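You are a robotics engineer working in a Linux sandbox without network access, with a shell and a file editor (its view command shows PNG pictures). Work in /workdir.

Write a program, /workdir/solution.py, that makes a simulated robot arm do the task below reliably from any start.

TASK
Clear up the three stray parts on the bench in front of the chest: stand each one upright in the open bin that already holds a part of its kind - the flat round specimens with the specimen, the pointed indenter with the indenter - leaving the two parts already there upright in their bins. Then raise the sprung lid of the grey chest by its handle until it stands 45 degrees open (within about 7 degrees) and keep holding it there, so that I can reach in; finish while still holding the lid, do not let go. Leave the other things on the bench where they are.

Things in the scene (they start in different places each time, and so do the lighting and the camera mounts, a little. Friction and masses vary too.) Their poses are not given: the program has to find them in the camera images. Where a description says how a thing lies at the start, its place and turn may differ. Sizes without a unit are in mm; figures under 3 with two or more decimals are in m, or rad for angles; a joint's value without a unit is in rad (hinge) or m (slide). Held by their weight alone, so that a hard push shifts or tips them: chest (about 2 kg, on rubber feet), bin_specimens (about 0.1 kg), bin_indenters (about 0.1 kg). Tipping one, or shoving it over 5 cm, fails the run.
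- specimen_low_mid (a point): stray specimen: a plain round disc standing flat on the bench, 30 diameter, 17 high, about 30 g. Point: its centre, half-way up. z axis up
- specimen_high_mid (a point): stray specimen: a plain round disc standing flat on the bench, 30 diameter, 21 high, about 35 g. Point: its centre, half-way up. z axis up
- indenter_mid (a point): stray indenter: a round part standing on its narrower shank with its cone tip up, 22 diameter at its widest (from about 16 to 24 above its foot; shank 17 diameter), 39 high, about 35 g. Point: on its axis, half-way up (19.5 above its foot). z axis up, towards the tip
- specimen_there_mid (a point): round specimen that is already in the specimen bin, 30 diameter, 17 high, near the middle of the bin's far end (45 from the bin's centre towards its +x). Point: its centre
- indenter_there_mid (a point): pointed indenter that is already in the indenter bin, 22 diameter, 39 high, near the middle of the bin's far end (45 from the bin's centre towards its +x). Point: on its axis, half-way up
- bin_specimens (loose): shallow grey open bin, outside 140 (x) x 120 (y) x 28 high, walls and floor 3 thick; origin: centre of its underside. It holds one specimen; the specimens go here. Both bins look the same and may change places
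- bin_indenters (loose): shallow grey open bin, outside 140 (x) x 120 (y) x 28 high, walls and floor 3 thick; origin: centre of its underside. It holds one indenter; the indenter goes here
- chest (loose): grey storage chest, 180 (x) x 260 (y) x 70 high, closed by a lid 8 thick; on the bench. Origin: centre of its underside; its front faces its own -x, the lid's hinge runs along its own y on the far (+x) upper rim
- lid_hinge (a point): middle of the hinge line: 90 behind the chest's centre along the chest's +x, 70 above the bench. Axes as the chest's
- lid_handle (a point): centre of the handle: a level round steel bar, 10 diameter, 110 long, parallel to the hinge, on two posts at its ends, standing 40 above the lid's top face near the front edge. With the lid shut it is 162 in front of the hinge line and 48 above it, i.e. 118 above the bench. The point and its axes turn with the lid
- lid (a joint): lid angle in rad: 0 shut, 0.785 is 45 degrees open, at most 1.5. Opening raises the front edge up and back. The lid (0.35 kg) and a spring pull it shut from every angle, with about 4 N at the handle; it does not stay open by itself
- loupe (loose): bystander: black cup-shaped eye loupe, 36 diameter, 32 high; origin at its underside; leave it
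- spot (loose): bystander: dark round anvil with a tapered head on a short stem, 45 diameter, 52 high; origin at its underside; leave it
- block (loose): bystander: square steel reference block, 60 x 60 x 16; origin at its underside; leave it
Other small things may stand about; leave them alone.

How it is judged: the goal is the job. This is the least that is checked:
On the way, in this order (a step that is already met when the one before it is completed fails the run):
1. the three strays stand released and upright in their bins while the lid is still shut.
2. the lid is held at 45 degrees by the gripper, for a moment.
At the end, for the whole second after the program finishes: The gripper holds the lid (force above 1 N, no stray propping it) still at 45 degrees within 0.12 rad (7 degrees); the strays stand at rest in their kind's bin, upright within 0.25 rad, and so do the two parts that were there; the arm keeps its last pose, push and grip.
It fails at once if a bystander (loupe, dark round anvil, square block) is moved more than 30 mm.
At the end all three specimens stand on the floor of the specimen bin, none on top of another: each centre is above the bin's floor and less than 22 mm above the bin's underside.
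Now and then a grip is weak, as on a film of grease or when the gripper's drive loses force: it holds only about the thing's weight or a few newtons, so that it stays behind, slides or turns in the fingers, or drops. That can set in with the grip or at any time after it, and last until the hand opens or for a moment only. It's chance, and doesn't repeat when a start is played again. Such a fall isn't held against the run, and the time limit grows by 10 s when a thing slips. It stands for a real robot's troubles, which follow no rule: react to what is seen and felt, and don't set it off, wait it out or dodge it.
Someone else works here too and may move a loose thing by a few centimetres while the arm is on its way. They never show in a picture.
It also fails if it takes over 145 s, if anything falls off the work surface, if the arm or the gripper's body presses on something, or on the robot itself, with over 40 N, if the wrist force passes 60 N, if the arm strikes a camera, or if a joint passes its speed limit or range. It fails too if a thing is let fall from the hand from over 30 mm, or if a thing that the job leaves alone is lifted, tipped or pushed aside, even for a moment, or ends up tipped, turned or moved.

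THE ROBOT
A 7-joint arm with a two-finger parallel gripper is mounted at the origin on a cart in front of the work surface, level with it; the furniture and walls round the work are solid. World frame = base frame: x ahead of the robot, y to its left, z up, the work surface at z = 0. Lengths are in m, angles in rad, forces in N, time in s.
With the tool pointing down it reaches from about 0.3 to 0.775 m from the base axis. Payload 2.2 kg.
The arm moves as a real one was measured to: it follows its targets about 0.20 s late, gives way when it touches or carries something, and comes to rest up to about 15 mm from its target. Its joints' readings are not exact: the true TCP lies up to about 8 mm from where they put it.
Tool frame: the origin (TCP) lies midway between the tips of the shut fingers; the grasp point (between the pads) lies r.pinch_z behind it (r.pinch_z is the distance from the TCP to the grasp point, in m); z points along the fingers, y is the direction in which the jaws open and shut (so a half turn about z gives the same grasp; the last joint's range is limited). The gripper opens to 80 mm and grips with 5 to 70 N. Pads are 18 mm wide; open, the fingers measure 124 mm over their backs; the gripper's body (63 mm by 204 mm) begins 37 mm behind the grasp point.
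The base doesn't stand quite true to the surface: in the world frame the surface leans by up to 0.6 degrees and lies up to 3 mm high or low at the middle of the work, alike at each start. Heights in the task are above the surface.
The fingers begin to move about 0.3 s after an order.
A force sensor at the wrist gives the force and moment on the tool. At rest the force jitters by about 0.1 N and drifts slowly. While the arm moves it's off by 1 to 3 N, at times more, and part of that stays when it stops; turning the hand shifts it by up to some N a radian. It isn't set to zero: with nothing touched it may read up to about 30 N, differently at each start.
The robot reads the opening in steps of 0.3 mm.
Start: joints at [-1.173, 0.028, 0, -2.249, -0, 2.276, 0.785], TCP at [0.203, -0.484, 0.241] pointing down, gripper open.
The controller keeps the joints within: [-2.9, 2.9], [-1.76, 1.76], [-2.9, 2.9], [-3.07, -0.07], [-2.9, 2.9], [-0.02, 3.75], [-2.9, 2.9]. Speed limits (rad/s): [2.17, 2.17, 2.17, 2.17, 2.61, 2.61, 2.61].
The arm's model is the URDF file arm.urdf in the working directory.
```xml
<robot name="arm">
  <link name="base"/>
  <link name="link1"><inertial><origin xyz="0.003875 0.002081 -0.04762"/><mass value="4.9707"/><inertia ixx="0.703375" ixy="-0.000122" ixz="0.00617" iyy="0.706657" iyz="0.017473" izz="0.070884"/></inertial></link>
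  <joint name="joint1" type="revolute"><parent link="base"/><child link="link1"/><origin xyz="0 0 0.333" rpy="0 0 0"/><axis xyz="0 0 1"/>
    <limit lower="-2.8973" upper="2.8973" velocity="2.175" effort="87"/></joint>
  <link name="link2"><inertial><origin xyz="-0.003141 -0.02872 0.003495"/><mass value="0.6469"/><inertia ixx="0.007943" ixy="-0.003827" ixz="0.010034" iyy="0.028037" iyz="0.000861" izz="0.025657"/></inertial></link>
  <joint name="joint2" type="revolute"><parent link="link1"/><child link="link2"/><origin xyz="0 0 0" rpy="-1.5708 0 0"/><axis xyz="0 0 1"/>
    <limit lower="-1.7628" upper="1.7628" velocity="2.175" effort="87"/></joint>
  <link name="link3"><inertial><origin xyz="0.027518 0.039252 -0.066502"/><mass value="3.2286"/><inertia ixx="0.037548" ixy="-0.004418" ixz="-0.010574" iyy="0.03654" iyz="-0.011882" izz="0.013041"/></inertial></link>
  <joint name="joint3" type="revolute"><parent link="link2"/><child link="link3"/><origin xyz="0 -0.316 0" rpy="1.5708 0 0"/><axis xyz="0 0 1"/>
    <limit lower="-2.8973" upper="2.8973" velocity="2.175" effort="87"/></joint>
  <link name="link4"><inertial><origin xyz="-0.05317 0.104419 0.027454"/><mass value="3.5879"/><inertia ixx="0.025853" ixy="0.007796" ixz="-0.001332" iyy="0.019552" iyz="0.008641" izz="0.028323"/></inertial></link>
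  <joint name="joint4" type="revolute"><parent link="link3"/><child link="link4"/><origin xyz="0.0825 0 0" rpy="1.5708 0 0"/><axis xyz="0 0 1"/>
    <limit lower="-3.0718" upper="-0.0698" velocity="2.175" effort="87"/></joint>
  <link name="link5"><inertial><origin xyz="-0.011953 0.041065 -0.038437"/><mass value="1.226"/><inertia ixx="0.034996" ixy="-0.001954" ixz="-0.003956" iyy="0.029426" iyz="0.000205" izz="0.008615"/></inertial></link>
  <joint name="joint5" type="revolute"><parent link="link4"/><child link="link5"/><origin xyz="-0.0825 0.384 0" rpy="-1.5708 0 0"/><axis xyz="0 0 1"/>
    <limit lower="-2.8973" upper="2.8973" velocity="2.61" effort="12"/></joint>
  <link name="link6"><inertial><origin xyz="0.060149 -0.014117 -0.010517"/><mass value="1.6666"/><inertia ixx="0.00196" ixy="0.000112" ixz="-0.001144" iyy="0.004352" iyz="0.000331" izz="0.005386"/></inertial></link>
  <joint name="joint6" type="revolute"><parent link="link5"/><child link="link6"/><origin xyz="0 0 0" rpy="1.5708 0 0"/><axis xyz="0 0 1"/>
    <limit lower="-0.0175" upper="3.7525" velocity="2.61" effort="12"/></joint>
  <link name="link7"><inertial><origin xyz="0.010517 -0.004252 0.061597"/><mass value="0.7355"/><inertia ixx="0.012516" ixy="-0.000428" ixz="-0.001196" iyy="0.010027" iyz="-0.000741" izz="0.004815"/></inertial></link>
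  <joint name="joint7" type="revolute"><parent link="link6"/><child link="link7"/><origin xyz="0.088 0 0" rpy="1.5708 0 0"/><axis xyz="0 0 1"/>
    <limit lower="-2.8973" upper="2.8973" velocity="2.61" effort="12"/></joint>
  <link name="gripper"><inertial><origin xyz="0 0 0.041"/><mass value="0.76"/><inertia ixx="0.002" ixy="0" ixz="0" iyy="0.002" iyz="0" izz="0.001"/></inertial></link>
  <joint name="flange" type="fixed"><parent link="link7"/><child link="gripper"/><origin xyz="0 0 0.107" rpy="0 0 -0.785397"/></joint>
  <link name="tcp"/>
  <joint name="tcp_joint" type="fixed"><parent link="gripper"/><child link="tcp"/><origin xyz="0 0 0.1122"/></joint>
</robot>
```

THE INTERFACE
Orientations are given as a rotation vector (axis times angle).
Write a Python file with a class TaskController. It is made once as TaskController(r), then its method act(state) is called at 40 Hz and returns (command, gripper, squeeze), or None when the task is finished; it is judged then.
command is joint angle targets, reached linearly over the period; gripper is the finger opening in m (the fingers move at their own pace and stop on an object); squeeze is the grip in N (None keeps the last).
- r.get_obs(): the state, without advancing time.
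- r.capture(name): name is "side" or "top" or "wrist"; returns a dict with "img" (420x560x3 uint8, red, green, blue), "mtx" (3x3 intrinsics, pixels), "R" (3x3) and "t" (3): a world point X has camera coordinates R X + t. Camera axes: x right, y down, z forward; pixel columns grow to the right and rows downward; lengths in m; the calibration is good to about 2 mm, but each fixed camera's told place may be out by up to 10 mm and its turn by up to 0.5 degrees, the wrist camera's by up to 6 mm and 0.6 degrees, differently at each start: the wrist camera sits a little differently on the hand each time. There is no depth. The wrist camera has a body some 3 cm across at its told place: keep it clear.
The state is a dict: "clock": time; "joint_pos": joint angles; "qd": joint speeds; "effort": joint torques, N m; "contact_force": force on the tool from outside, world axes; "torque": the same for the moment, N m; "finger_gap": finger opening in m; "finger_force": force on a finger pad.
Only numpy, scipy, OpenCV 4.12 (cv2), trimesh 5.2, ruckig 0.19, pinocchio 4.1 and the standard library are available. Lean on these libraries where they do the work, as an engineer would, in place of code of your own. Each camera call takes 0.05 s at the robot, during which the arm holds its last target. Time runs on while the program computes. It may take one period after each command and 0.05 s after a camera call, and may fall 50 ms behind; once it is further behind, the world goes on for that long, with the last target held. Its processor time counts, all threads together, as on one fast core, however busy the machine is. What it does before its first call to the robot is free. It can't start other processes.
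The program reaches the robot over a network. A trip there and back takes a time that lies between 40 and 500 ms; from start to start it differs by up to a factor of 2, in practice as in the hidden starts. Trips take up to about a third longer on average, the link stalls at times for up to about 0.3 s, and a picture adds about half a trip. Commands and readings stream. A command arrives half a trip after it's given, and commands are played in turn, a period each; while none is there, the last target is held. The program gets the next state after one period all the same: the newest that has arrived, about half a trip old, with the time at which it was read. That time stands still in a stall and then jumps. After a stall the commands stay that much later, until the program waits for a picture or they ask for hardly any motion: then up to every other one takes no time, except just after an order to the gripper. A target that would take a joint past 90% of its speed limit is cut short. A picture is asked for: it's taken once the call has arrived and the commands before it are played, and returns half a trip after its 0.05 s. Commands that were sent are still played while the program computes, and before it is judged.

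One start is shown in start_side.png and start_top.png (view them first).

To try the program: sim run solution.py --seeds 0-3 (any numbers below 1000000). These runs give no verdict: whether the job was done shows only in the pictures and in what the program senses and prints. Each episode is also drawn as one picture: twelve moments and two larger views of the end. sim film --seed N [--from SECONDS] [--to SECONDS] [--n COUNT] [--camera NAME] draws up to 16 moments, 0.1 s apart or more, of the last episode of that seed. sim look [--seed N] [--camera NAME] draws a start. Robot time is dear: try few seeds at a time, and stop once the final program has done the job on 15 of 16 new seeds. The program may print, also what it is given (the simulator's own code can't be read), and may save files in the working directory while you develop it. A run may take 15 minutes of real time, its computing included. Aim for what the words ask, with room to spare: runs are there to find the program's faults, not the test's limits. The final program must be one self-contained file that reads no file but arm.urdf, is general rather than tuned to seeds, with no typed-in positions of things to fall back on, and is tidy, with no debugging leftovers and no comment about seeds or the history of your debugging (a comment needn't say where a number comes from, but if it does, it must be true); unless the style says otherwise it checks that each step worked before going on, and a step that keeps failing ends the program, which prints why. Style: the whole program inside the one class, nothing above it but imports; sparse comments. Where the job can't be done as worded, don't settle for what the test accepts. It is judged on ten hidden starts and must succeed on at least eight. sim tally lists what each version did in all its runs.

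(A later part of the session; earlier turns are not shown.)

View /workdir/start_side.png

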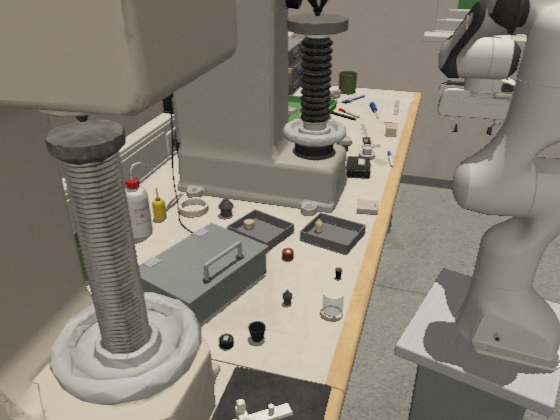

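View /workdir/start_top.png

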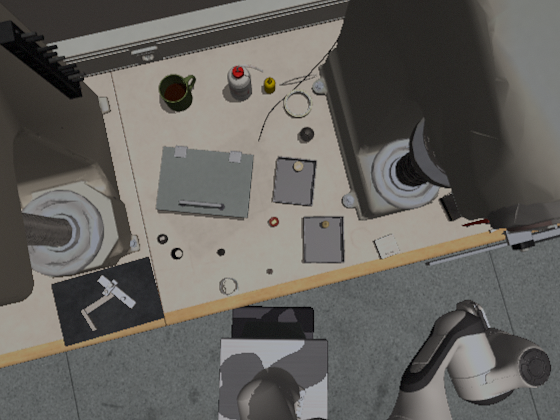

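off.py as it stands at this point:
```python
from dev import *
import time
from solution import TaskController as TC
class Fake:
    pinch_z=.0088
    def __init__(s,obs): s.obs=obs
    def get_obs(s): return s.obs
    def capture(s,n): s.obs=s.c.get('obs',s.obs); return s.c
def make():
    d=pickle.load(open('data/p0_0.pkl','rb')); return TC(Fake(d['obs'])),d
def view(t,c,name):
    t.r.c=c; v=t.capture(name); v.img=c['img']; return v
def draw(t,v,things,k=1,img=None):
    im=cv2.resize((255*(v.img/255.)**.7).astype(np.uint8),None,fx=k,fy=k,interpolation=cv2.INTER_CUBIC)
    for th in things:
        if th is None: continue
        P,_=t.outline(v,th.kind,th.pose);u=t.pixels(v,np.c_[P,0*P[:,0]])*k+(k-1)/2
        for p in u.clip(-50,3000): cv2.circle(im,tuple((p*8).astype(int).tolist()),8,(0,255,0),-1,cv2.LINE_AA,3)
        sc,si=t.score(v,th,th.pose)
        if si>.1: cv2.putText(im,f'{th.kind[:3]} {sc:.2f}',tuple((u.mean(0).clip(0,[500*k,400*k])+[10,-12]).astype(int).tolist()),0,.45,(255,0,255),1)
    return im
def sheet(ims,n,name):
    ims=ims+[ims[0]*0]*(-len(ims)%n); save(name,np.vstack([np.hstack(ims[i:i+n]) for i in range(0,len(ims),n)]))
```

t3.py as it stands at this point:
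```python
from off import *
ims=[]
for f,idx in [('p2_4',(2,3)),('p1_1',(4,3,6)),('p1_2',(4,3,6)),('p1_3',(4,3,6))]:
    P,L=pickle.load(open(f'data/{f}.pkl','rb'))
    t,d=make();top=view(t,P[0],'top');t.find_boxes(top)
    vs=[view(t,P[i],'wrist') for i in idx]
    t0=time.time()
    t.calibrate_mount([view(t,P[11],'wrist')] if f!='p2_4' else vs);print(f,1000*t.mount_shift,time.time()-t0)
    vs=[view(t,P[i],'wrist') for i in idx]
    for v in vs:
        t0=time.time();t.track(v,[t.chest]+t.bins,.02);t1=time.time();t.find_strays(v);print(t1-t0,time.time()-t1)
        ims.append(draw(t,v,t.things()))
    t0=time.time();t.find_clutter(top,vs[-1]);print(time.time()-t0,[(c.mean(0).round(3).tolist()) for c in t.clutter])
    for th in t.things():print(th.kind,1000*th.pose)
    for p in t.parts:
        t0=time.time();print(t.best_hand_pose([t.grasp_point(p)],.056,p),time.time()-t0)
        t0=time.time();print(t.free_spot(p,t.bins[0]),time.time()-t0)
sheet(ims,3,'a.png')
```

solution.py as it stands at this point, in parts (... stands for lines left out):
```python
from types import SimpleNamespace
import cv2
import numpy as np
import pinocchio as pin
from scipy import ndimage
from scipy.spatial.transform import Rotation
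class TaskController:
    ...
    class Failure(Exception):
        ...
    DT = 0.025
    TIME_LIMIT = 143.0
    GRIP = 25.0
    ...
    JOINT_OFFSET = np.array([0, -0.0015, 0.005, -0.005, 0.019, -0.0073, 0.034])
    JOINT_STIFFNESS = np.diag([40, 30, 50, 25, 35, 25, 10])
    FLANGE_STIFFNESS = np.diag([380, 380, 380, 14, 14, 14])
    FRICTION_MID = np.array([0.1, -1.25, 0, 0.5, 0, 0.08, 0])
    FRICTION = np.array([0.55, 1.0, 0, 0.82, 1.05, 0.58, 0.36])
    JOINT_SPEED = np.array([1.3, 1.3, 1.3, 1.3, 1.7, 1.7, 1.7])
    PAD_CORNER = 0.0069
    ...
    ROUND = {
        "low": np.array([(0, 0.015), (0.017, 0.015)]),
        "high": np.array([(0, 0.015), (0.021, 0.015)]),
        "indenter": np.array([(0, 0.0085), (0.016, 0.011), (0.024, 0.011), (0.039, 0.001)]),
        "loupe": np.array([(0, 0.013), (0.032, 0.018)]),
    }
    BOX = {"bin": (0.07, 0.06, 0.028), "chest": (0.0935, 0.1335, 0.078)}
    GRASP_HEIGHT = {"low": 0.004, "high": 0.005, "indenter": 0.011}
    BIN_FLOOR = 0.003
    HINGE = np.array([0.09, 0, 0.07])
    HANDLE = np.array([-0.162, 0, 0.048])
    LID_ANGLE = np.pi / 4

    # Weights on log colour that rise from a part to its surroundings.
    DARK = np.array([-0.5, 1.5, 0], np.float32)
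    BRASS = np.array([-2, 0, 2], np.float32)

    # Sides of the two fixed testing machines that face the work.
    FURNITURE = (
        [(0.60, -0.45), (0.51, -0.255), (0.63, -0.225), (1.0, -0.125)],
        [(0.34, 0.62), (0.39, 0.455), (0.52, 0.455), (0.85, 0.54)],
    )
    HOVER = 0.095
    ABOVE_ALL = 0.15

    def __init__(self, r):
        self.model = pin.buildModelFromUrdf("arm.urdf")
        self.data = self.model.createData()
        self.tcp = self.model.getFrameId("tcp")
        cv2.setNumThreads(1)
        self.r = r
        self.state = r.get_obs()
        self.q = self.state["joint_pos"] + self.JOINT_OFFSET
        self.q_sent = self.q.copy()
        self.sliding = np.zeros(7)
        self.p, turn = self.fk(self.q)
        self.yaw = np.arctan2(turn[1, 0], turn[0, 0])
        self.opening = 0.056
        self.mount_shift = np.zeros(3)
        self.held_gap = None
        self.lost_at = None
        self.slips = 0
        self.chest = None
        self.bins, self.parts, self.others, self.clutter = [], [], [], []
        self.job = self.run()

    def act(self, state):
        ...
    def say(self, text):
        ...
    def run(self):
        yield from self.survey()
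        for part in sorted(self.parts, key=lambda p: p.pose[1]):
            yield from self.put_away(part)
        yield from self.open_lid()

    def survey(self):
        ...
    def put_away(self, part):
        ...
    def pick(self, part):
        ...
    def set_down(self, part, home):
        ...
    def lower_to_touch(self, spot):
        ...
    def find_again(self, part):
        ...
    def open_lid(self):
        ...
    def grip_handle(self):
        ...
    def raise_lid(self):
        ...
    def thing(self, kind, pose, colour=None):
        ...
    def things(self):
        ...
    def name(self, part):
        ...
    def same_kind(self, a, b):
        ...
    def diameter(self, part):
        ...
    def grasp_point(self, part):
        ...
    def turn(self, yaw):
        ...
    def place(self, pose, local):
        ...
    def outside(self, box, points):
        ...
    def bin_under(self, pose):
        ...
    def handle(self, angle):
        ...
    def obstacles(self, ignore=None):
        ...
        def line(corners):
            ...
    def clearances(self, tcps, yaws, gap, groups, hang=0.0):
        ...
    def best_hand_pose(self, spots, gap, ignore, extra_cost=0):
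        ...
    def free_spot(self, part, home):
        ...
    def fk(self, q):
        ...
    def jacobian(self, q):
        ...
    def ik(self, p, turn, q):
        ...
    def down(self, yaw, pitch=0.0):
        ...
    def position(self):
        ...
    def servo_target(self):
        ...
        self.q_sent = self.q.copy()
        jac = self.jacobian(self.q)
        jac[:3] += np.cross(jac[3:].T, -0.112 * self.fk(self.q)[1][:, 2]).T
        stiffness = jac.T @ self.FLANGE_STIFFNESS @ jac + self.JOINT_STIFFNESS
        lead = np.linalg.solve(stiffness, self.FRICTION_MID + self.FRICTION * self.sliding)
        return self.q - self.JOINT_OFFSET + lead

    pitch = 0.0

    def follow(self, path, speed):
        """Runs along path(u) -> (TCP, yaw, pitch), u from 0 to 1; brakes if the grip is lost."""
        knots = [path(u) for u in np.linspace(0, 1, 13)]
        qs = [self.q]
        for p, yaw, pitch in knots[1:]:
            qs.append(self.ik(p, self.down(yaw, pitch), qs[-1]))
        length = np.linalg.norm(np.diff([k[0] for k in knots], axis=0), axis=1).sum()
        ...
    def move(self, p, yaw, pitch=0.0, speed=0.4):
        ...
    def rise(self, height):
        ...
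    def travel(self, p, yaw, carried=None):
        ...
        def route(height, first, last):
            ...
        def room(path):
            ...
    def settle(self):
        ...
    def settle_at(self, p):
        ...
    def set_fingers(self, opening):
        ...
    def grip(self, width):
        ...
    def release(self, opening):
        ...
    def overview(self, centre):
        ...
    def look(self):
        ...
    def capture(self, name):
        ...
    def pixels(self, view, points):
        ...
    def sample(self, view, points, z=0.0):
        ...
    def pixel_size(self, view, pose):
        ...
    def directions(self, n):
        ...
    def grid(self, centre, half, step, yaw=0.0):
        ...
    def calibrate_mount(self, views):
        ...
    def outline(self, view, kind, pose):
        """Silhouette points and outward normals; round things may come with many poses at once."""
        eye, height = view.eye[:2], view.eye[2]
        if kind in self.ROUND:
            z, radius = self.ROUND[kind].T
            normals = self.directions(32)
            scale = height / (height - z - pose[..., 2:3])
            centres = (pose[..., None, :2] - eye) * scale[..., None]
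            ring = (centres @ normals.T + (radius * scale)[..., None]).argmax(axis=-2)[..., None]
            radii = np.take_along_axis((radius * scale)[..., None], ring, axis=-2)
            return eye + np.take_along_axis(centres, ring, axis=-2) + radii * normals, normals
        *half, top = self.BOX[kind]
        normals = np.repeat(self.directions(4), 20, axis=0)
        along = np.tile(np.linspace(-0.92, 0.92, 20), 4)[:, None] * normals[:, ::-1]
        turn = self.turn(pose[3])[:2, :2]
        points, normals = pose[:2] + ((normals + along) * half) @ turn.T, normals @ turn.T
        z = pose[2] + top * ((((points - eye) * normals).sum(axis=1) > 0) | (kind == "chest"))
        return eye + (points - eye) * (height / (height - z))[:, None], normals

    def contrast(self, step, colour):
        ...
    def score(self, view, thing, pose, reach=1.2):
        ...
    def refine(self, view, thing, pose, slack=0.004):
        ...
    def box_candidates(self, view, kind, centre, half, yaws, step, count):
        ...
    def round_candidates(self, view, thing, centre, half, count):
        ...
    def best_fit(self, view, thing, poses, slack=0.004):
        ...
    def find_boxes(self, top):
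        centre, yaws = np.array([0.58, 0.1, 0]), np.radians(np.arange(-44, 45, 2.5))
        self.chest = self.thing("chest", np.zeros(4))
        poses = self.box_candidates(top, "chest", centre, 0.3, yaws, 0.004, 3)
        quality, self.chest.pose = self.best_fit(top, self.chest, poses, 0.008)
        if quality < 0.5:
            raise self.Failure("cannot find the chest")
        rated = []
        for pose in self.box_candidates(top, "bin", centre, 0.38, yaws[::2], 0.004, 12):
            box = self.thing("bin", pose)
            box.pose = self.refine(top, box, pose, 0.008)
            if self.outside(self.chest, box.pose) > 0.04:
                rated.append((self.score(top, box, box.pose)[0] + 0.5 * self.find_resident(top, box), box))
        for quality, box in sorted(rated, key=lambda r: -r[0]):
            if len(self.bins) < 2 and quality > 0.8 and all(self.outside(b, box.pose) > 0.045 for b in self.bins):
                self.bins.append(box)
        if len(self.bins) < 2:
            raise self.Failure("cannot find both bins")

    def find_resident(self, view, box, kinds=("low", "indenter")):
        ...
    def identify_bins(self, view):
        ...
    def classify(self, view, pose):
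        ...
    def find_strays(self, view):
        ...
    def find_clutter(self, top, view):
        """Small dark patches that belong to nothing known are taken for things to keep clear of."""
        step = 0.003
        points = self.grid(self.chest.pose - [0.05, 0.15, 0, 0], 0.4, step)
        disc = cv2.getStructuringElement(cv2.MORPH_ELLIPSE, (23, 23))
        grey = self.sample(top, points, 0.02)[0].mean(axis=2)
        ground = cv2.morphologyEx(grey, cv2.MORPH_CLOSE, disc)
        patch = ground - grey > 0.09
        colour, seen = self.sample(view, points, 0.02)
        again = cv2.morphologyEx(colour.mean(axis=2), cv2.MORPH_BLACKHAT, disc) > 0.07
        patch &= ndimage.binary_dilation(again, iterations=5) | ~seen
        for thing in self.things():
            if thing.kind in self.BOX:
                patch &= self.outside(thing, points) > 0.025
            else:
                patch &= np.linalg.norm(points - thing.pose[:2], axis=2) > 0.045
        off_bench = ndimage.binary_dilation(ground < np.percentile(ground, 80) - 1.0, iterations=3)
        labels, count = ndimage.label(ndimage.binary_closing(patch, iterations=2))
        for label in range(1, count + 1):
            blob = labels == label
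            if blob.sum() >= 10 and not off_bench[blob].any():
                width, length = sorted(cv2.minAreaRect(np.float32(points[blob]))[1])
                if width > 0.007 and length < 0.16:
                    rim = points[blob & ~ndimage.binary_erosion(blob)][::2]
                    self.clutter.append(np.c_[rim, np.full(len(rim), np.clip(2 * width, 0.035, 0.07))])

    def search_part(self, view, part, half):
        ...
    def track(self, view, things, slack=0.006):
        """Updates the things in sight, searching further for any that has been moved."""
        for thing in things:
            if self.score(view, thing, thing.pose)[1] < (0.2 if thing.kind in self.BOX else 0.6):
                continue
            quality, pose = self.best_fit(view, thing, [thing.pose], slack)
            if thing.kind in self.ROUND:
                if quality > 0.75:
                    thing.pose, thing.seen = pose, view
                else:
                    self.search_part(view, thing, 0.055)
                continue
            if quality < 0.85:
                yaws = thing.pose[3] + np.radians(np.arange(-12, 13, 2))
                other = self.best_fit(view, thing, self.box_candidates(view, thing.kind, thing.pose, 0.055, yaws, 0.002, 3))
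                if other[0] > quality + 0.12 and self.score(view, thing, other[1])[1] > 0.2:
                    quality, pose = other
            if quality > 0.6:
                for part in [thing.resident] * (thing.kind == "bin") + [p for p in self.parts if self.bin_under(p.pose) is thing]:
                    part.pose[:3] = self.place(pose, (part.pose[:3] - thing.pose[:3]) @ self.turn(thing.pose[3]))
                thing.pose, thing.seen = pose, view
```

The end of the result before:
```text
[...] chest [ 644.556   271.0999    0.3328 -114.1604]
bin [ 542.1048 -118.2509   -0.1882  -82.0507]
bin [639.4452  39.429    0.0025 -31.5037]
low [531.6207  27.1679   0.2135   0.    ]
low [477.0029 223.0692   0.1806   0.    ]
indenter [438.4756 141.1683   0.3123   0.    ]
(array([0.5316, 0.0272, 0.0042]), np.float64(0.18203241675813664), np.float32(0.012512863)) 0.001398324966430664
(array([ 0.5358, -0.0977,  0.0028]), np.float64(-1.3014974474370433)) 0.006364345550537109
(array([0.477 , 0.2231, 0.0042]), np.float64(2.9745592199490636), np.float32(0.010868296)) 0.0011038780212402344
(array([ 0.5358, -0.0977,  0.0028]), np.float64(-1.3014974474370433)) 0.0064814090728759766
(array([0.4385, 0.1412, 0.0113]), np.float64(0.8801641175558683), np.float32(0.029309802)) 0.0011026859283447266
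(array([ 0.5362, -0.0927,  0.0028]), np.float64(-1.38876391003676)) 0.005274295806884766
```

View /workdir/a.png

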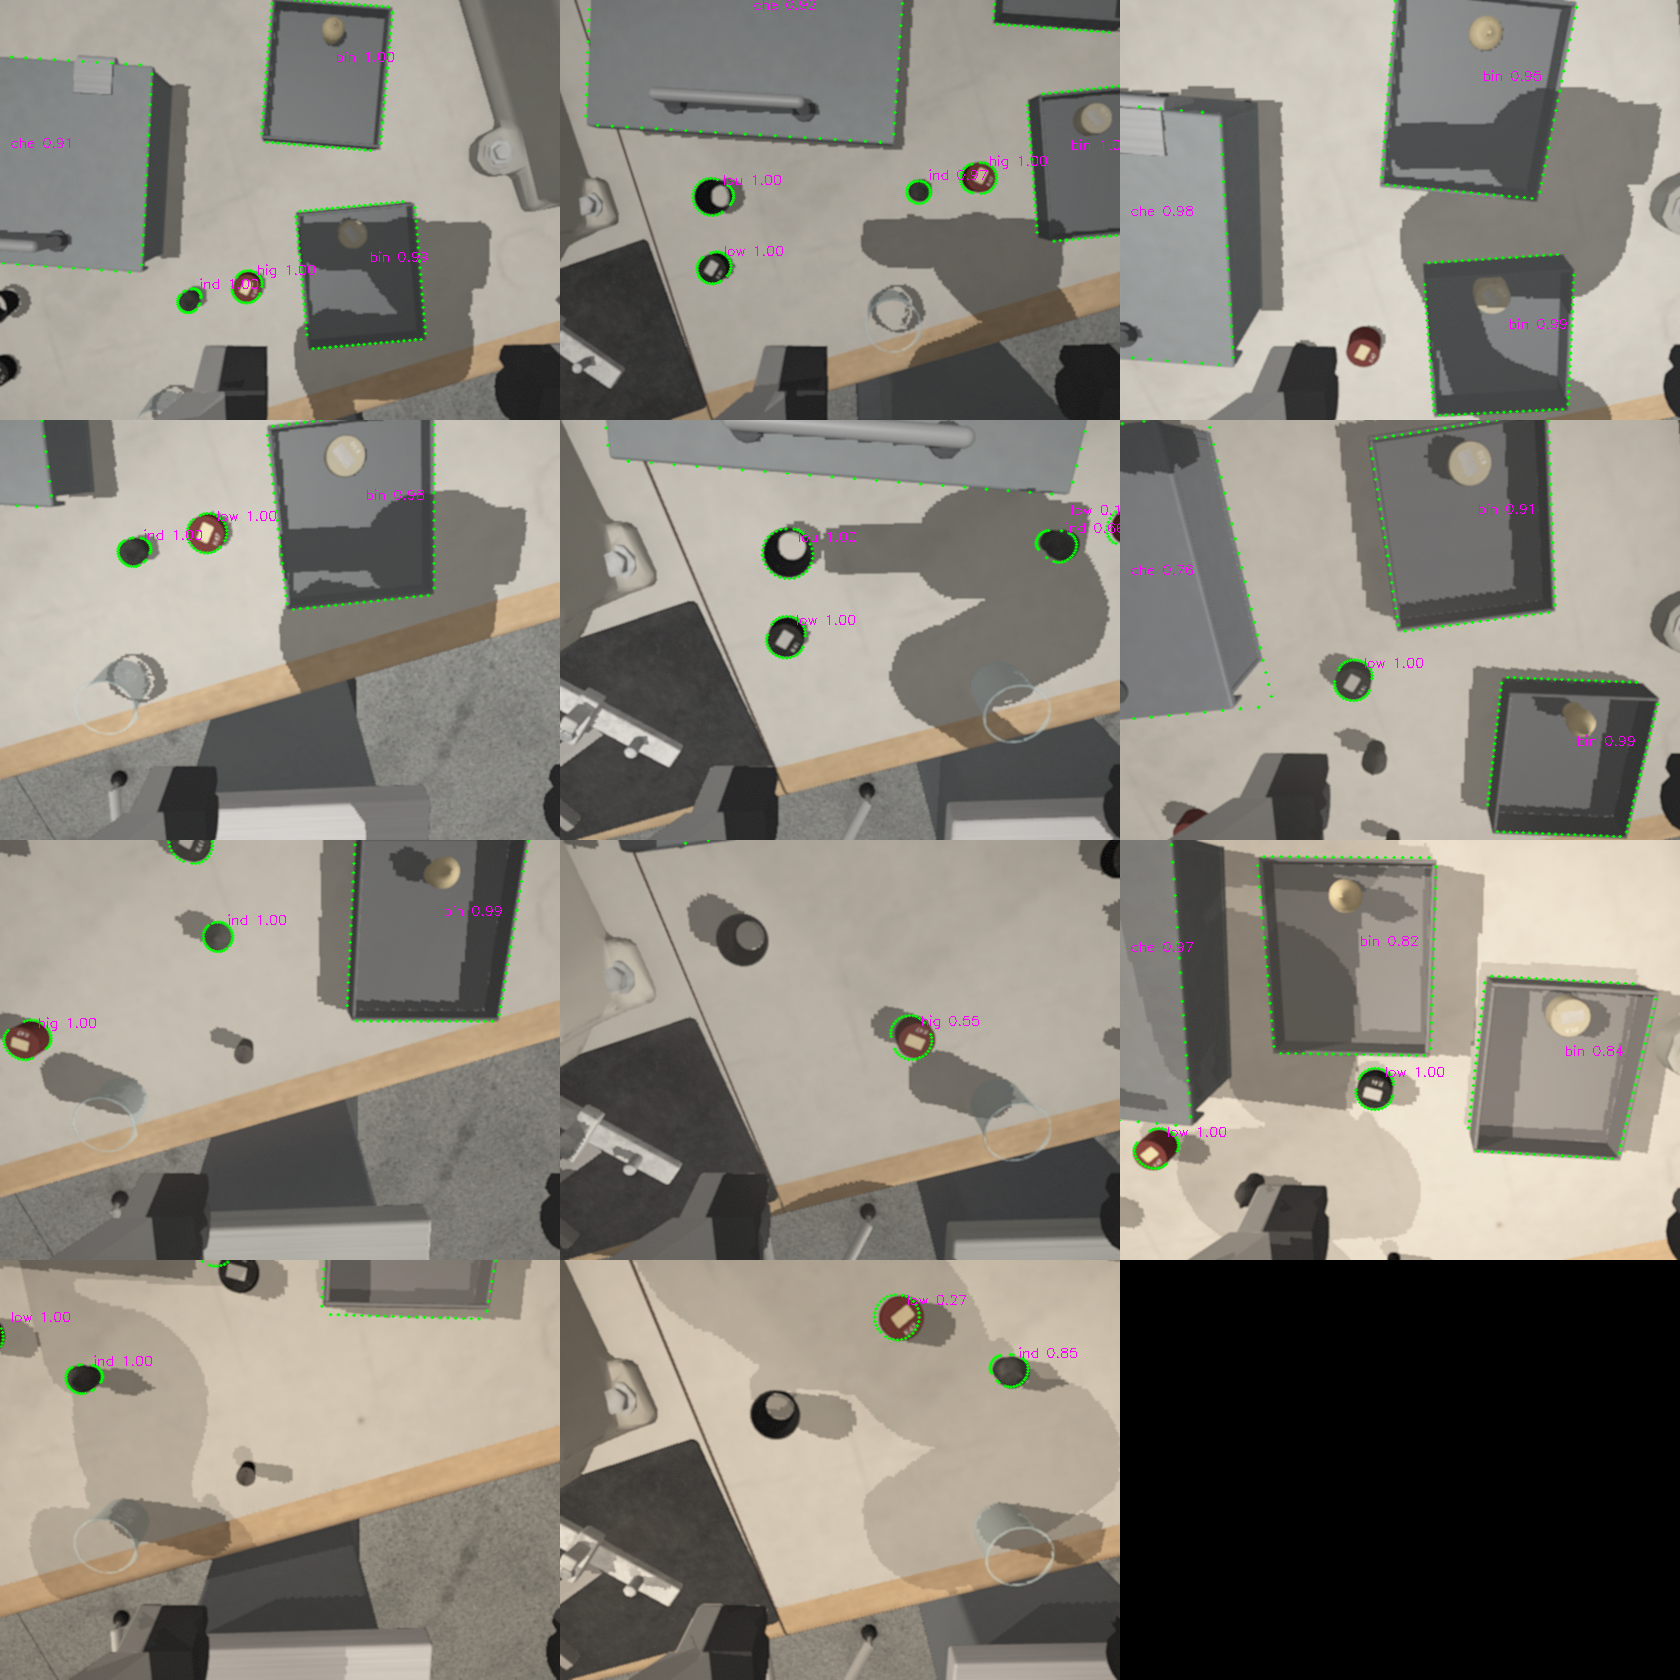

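```bash
cd /workdir; python3 - <<'E'
s=open('solution.py').read()
def rep(a,b):
    global s
    assert s.count(a)==1,a
    s=s.replace(a,b)
rep('''        normals = np.repeat(self.directions(4), 20, axis=0)
        along = np.tile(np.linspace(-0.92, 0.92, 20), 4)[:, None] * normals[:, ::-1]
        turn = self.turn(pose[3])[:2, :2]
        points, normals = pose[:2] + ((normals + along) * half) @ turn.T, normals @ turn.T
        z = pose[2] + top * ((((points - eye) * normals).sum(axis=1) > 0) | (kind == "chest"))
        return eye + (points - eye) * (height / (height - z))[:, None], normals
''','''        normals = np.repeat(self.directions(4), 28, axis=0)
        unit = normals + np.tile(np.linspace(-0.92, 0.92, 28), 4)[:, None] * normals[:, ::-1]
        turn = self.turn(pose[3])[:2, :2]
        normals = normals @ turn.T
        upper, lower = (eye + (pose[:2] - eye + (unit * size) @ turn.T) * height / (height - pose[2] - z)
                        for size, z in ((half, top), (np.array(half) - self.LID_OVERHANG * (kind == "chest"), 0)))
        # Where a wall shows from outside, every other point lies on its foot.
        on_foot = (((lower - upper) * normals).sum(axis=1) > 0) & (np.arange(len(unit)) % 2 == 0)
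        return np.where(on_foot[:, None], lower, upper), normals
''')
rep('''    BIN_FLOOR = 0.003
''','''    BIN_FLOOR = 0.003
    LID_OVERHANG = 0.0035
''')
rep('''            if quality < 0.85:
''','''            if quality < 0.93:
''')
rep("if other[0] > quality + 0.12 and self.score(view, thing, other[1])[1] > 0.2:","if other[0] > quality + 0.05 and self.score(view, thing, other[1])[1] > 0.2:")
rep("yaws, 0.002, 3))","yaws, 0.002, 5))")
rep('''        off_bench = ndimage''','''        corner, inward = np.array(self.BENCH_FRONT)
        patch &= (points - corner) @ inward > 0
        lines = ndimage.label(patch & ~ndimage.binary_opening(patch, np.ones((3, 3))), np.ones((3, 3)))[0]
        for label, box in enumerate(ndimage.find_objects(lines), 1):
            if max(lines[box].shape) * step > 0.08:
                patch &= lines != label
        dark_ground = ndimage''')
rep("not off_bench[blob]","not dark_ground[blob]")
rep('''                width, length = sorted(cv2.minAreaRect(np.float32(points[blob]))[1])
                if width > 0.007 and length < 0.16:''','''                width = min(cv2.minAreaRect(np.float32(points[blob]))[1])
                if width > 0.007:''')
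rep('''    # Sides of the two fixed testing machines that face the work.
''','''    # Fixed furniture: the bench's front edge (point, inward normal), the near sides of two machines.
    BENCH_FRONT = ((0.30, 0.0), (0.97, 0.24))
''')
rep('''        for part in sorted(self.parts, key=lambda p: p.pose[1]):
            yield''','''        waiting = sorted(self.parts, key=lambda p: p.pose[1])
        while waiting:
            rooms = [self.best_hand_pose([self.grasp_point(p)], self.diameter(p) + 0.026, p)[2] for p in waiting]
            part = waiting.pop(np.minimum(rooms, 0.015).argmax())
            yield''')
rep('''    pitch = 0.0

''','')
rep('''        self.opening = 0.056
''','''        self.pitch = 0.0
        self.opening = 0.056
''')
rep("self.chest.pose = self.best_fit(top","self.chest.pose = self.best_fit(top")
open('solution.py','w').write(s)
E
cat > wrap.py <<'E'

import pickle as _pk, os as _os, time as _time
_Base=TaskController
class TaskController(_Base):
    def __init__(s,r):
        super().__init__(r)
        _os.makedirs('/workdir/rec',exist_ok=True)
        f=s.state['contact_force']; s.dir='/workdir/rec/%d_%d'%(_time.time()%1e6,abs(f[0])*100); _os.makedirs(s.dir); print(s.dir)
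        s.n=0; s.log=[]; s.last=None
    def snap(s):
        if s.last is not None and s.chest is not None:
            ths=s.things()+[b.resident for b in s.bins]
            _pk.dump(([(t.kind,t.pose.copy(),t.colour) for t in ths],s.mount_shift,s.clutter),open(f'{s.dir}/{s.last:02d}.after','wb'))
        s.last=None
    def capture(s,name):
        s.snap()
        r=s.r
        class R:
            get_obs=r.get_obs
            def capture(_,n): s.shot=r.capture(n); return s.shot
        s.r=R(); v=super().capture(name); s.r=r
        c=dict(s.shot,obs=s.state,name=name)
        _pk.dump(c,open(f'{s.dir}/{s.n:02d}.pkl','wb')); s.last=s.n; s.n+=1
        return v
    def best_hand_pose(s,*a,**k):
        o=super().best_hand_pose(*a,**k); s.plan=o; return o
    def grip(s,w):
        s.say(f'grip at {(1000*s.position()).round(1)} plan {(1000*s.plan[0]).round(1)} yaw {s.yaw:.2f} room {1000*s.plan[2]:.0f} F {(s.state["contact_force"]-s.log[0][0]["contact_force"]).round(1)}')
        ok=yield from super().grip(w)
        s.say(f'  gap {1000*s.state["finger_gap"]:.1f} force {s.state["finger_force"]:.1f}'); return ok
    def release(s,o):
        s.say(f'release at {(1000*s.position()).round(1)} plan {(1000*s.plan[0]).round(1)} room {1000*s.plan[2]:.0f} F {(s.state["contact_force"]-s.log[0][0]["contact_force"]).round(1)}')
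        yield from super().release(o)
    def act(s,st):
        o=super().act(st); s.snap()
        s.log.append((st,s.p.copy(),s.yaw,s.q.copy(),s.opening))
        if o is None:
            print('mount',(1000*s.mount_shift).round(1))
            for n in ('wrist','side','top'): s.capture(n); s.snap()
        if o is None or len(s.log)%400==0: _pk.dump(s.log,open(f'{s.dir}/log','wb'))
        return o
E
cat > show.py <<'E'
from off import *
import sys,glob,os
d=sys.argv[1] if len(sys.argv)>1 and sys.argv[1]!='-' else sorted(glob.glob('rec/*'))[-1]
sel=eval(sys.argv[2]) if len(sys.argv)>2 else None
ims=[]
for i,f in enumerate(sorted(glob.glob(d+'/*.pkl'))):
    if sel is not None and i not in sel: continue
    c=pickle.load(open(f,'rb'));t,_=make();ths=[]
    g=f.replace('.pkl','.after')
    if os.path.exists(g):
        a,t.mount_shift,cl=pickle.load(open(g,'rb'));ths=[t.thing(*x) for x in a]
    v=view(t,c,c['name']);im=draw(t,v,ths)
    if ths:
      for k in cl:
        for p in t.pixels(v,k*[1,1,0]).clip(-9,999): cv2.circle(im,tuple(p.astype(int).tolist()),1,(255,0,0),-1)
    cv2.putText(im,f"{i} t={c['obs']['clock']:.1f}",(4,16),0,.6,(255,255,0),2);ims.append(im)
sheet(ims,4 if len(ims)>9 else 3,'a.png')
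E
cat > go.sh <<'E'
cat solution.py wrap.py > devrun.py; sim run devrun.py --seeds $1
E
python3 t3.py | grep -v array; sh go.sh 0; python3 show.py
```

View /workdir/a.png

```text
p2_4 [ 4.7074 -2.7045  2.4752] 0.04281497001647949
0.06316924095153809 0.13441205024719238
0.0688776969909668 0.19170141220092773
0.036248207092285156 [[0.226, 0.397, 0.07], [0.271, 0.35, 0.035], [0.42, 0.45, 0.07], [0.315, 0.123, 0.07], [0.713, -0.221, 0.07], [0.751, -0.278, 0.035], [0.837, -0.028, 0.07], [0.904, 0.079, 0.07], [0.912, 0.25, 0.035]]
chest [ 573.1073  256.1192   -1.3021 -108.3926]
bin [ 654.2773  -44.405     0.9553 -124.5904]
bin [448.6792 -73.3782   1.8574  56.6747]
high [438.0946  43.8478   0.2041   0.    ]
indenter [426.5871 104.5213   0.1567   0.    ]
low [356.0072 314.3507   0.242    0.    ]
loupe [429.422  306.0693  -0.0397   0.    ]
p1_1 [ 4.8809 -2.7685  2.2414] 0.0421142578125
0.10078740119934082 0.08190631866455078
0.004499197006225586 0.14363479614257812
0.05535316467285156 0.22071242332458496
0.03483867645263672 [[0.226, 0.396, 0.07], [0.424, 0.448, 0.07], [0.314, 0.122, 0.07], [0.712, -0.2, 0.07], [0.753, -0.279, 0.036], [0.838, -0.027, 0.07], [0.905, 0.075, 0.07]]
chest [ 576.3108  253.943    -0.5945 -101.5685]
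bin [ 656.573   -47.5831   -1.5153 -116.121 ]
bin [448.2008 -74.3055   1.9147  57.698 ]
low [438.212   44.7207   0.2088   0.    ]
indenter [427.6032 104.6932   0.2916   0.    ]
low [356.4214 312.9755   0.3847   0.    ]
loupe [430.0009 304.2276   0.3198   0.    ]
p1_2 [ 1.1502 -0.895   2.5828] 0.03209424018859863
0.20828866958618164 0.09839439392089844
0.004053354263305664 0.16597747802734375
0.00044465065002441406 2.1457672119140625e-06
0.04306674003601074 [[0.206, 0.402, 0.035], [0.213, 0.369, 0.035], [0.22, 0.419, 0.035], [0.226, 0.332, 0.038], [0.246, 0.437, 0.036], [0.262, 0.465, 0.048], [0.279, 0.505, 0.035], [0.273, 0.336, 0.035], [0.313, 0.135, 0.07], [0.332, 0.413, 0.07], [0.348, 0.01, 0.036], [0.36, -0.227, 0.035], [0.581, 0.446, 0.07], [0.449, -0.279, 0.048], [0.452, 0.338, 0.07], [0.609, -0.256, 0.07], [0.737, 0.231, 0.035], [0.878, -0.021, 0.07], [0.782, -0.039, 0.07], [0.893, 0.298, 0.07], [0.916, 0.14, 0.07], [0.918, -0.133, 0.07]]
chest [612.1229 261.9558   0.3202  88.2452]
bin [643.8628 -45.7504  -3.525  117.8426]
bin [ 442.493  -136.4959    0.6923  -53.6364]
low [518.6995  46.0866   0.2937   0.    ]
high [367.6986 209.6401   0.0707   0.    ]
indenter [448.1607  30.9105   0.2802   0.    ]
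p1_3 [ 2.7581 -0.9633  5.7108] 0.051973819732666016
0.13136601448059082 0.14934301376342773
0.0349574089050293 0.17858076095581055
0.0004673004150390625 2.6226043701171875e-06
0.04272055625915527 [[0.232, 0.383, 0.07], [0.44, 0.459, 0.07], [0.309, 0.087, 0.07], [0.325, -0.075, 0.035], [0.344, -0.156, 0.035], [0.348, -0.006, 0.039], [0.386, -0.267, 0.035], [0.414, 0.285, 0.07], [0.429, 0.091, 0.035], [0.474, -0.204, 0.042], [0.502, -0.02, 0.043], [0.803, -0.134, 0.07], [0.595, -0.215, 0.035], [0.669, 0.437, 0.035], [0.687, -0.062, 0.035], [0.748, -0.1, 0.07], [0.74, -0.272, 0.035], [0.771, 0.373, 0.035], [0.847, 0.508, 0.035], [0.926, 0.123, 0.07], [0.925, 0.01, 0.07], [0.974, 0.471, 0.048]]
chest [637.505  270.5779   0.3667 -96.091 ]
bin [ 547.6477 -116.2809   -0.4386  -68.3195]
bin [639.0231  39.2155   1.581  -44.9626]
low [531.6207  27.1679   0.2135   0.    ]
low [477.0029 223.0692   0.1806   0.    ]
indenter [438.4756 141.1683   0.3123   0.    ]
seed 0: stopped at 0.72 s: the program stopped with an error, or used up its computing time (0.72 s)
  peaks (forces smoothed over 0.04 s; joint_speed as a share of its limit): {'wrist_N': 0.08, 'joint_speed': 0.0}
  printed:
    Traceback (most recent call last):
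      File "/workdir/devrun.py", line 863, in act
        o=super().act(st); s.snap()
      File "/workdir/devrun.py", line 92, in act
        next(self.job)
        ~~~~^^^^^^^^^^
      File "/workdir/devrun.py", line 106, in run
        yield from self.survey()
      File "/workdir/devrun.py", line 115, in survey
        top = self.capture("top")
      File "/workdir/devrun.py", line 849, in capture
        s.r=R(); v=super().capture(name); s.r=r
                   ~~~~~~~~~~~~~~~^^^^^^
      File "/workdir/devrun.py", line 532, in capture
        self.state = self.r.get_obs()
                     ~~~~~~~~~~~~~~^^
    TypeError: make.<locals>.<lambda>() takes 0 positional arguments but 1 was given
    /workdir/rec/215041_963
1 run
Traceback (most recent call last):
  File "/workdir/show.py", line 17, in <module>
    sheet(ims,4 if len(ims)>9 else 3,'a.png')
    ~~~~~^^^^^^^^^^^^^^^^^^^^^^^^^^^^^^^^^^^^
  File "/workdir/off.py", line 23, in sheet
    ims=ims+[ims[0]*0]*(-len(ims)%n); save(name,np.vstack([np.hstack(ims[i:i+n]) for i in range(0,len(ims),n)]))
             ~~~^^^
IndexError: list index out of range
```

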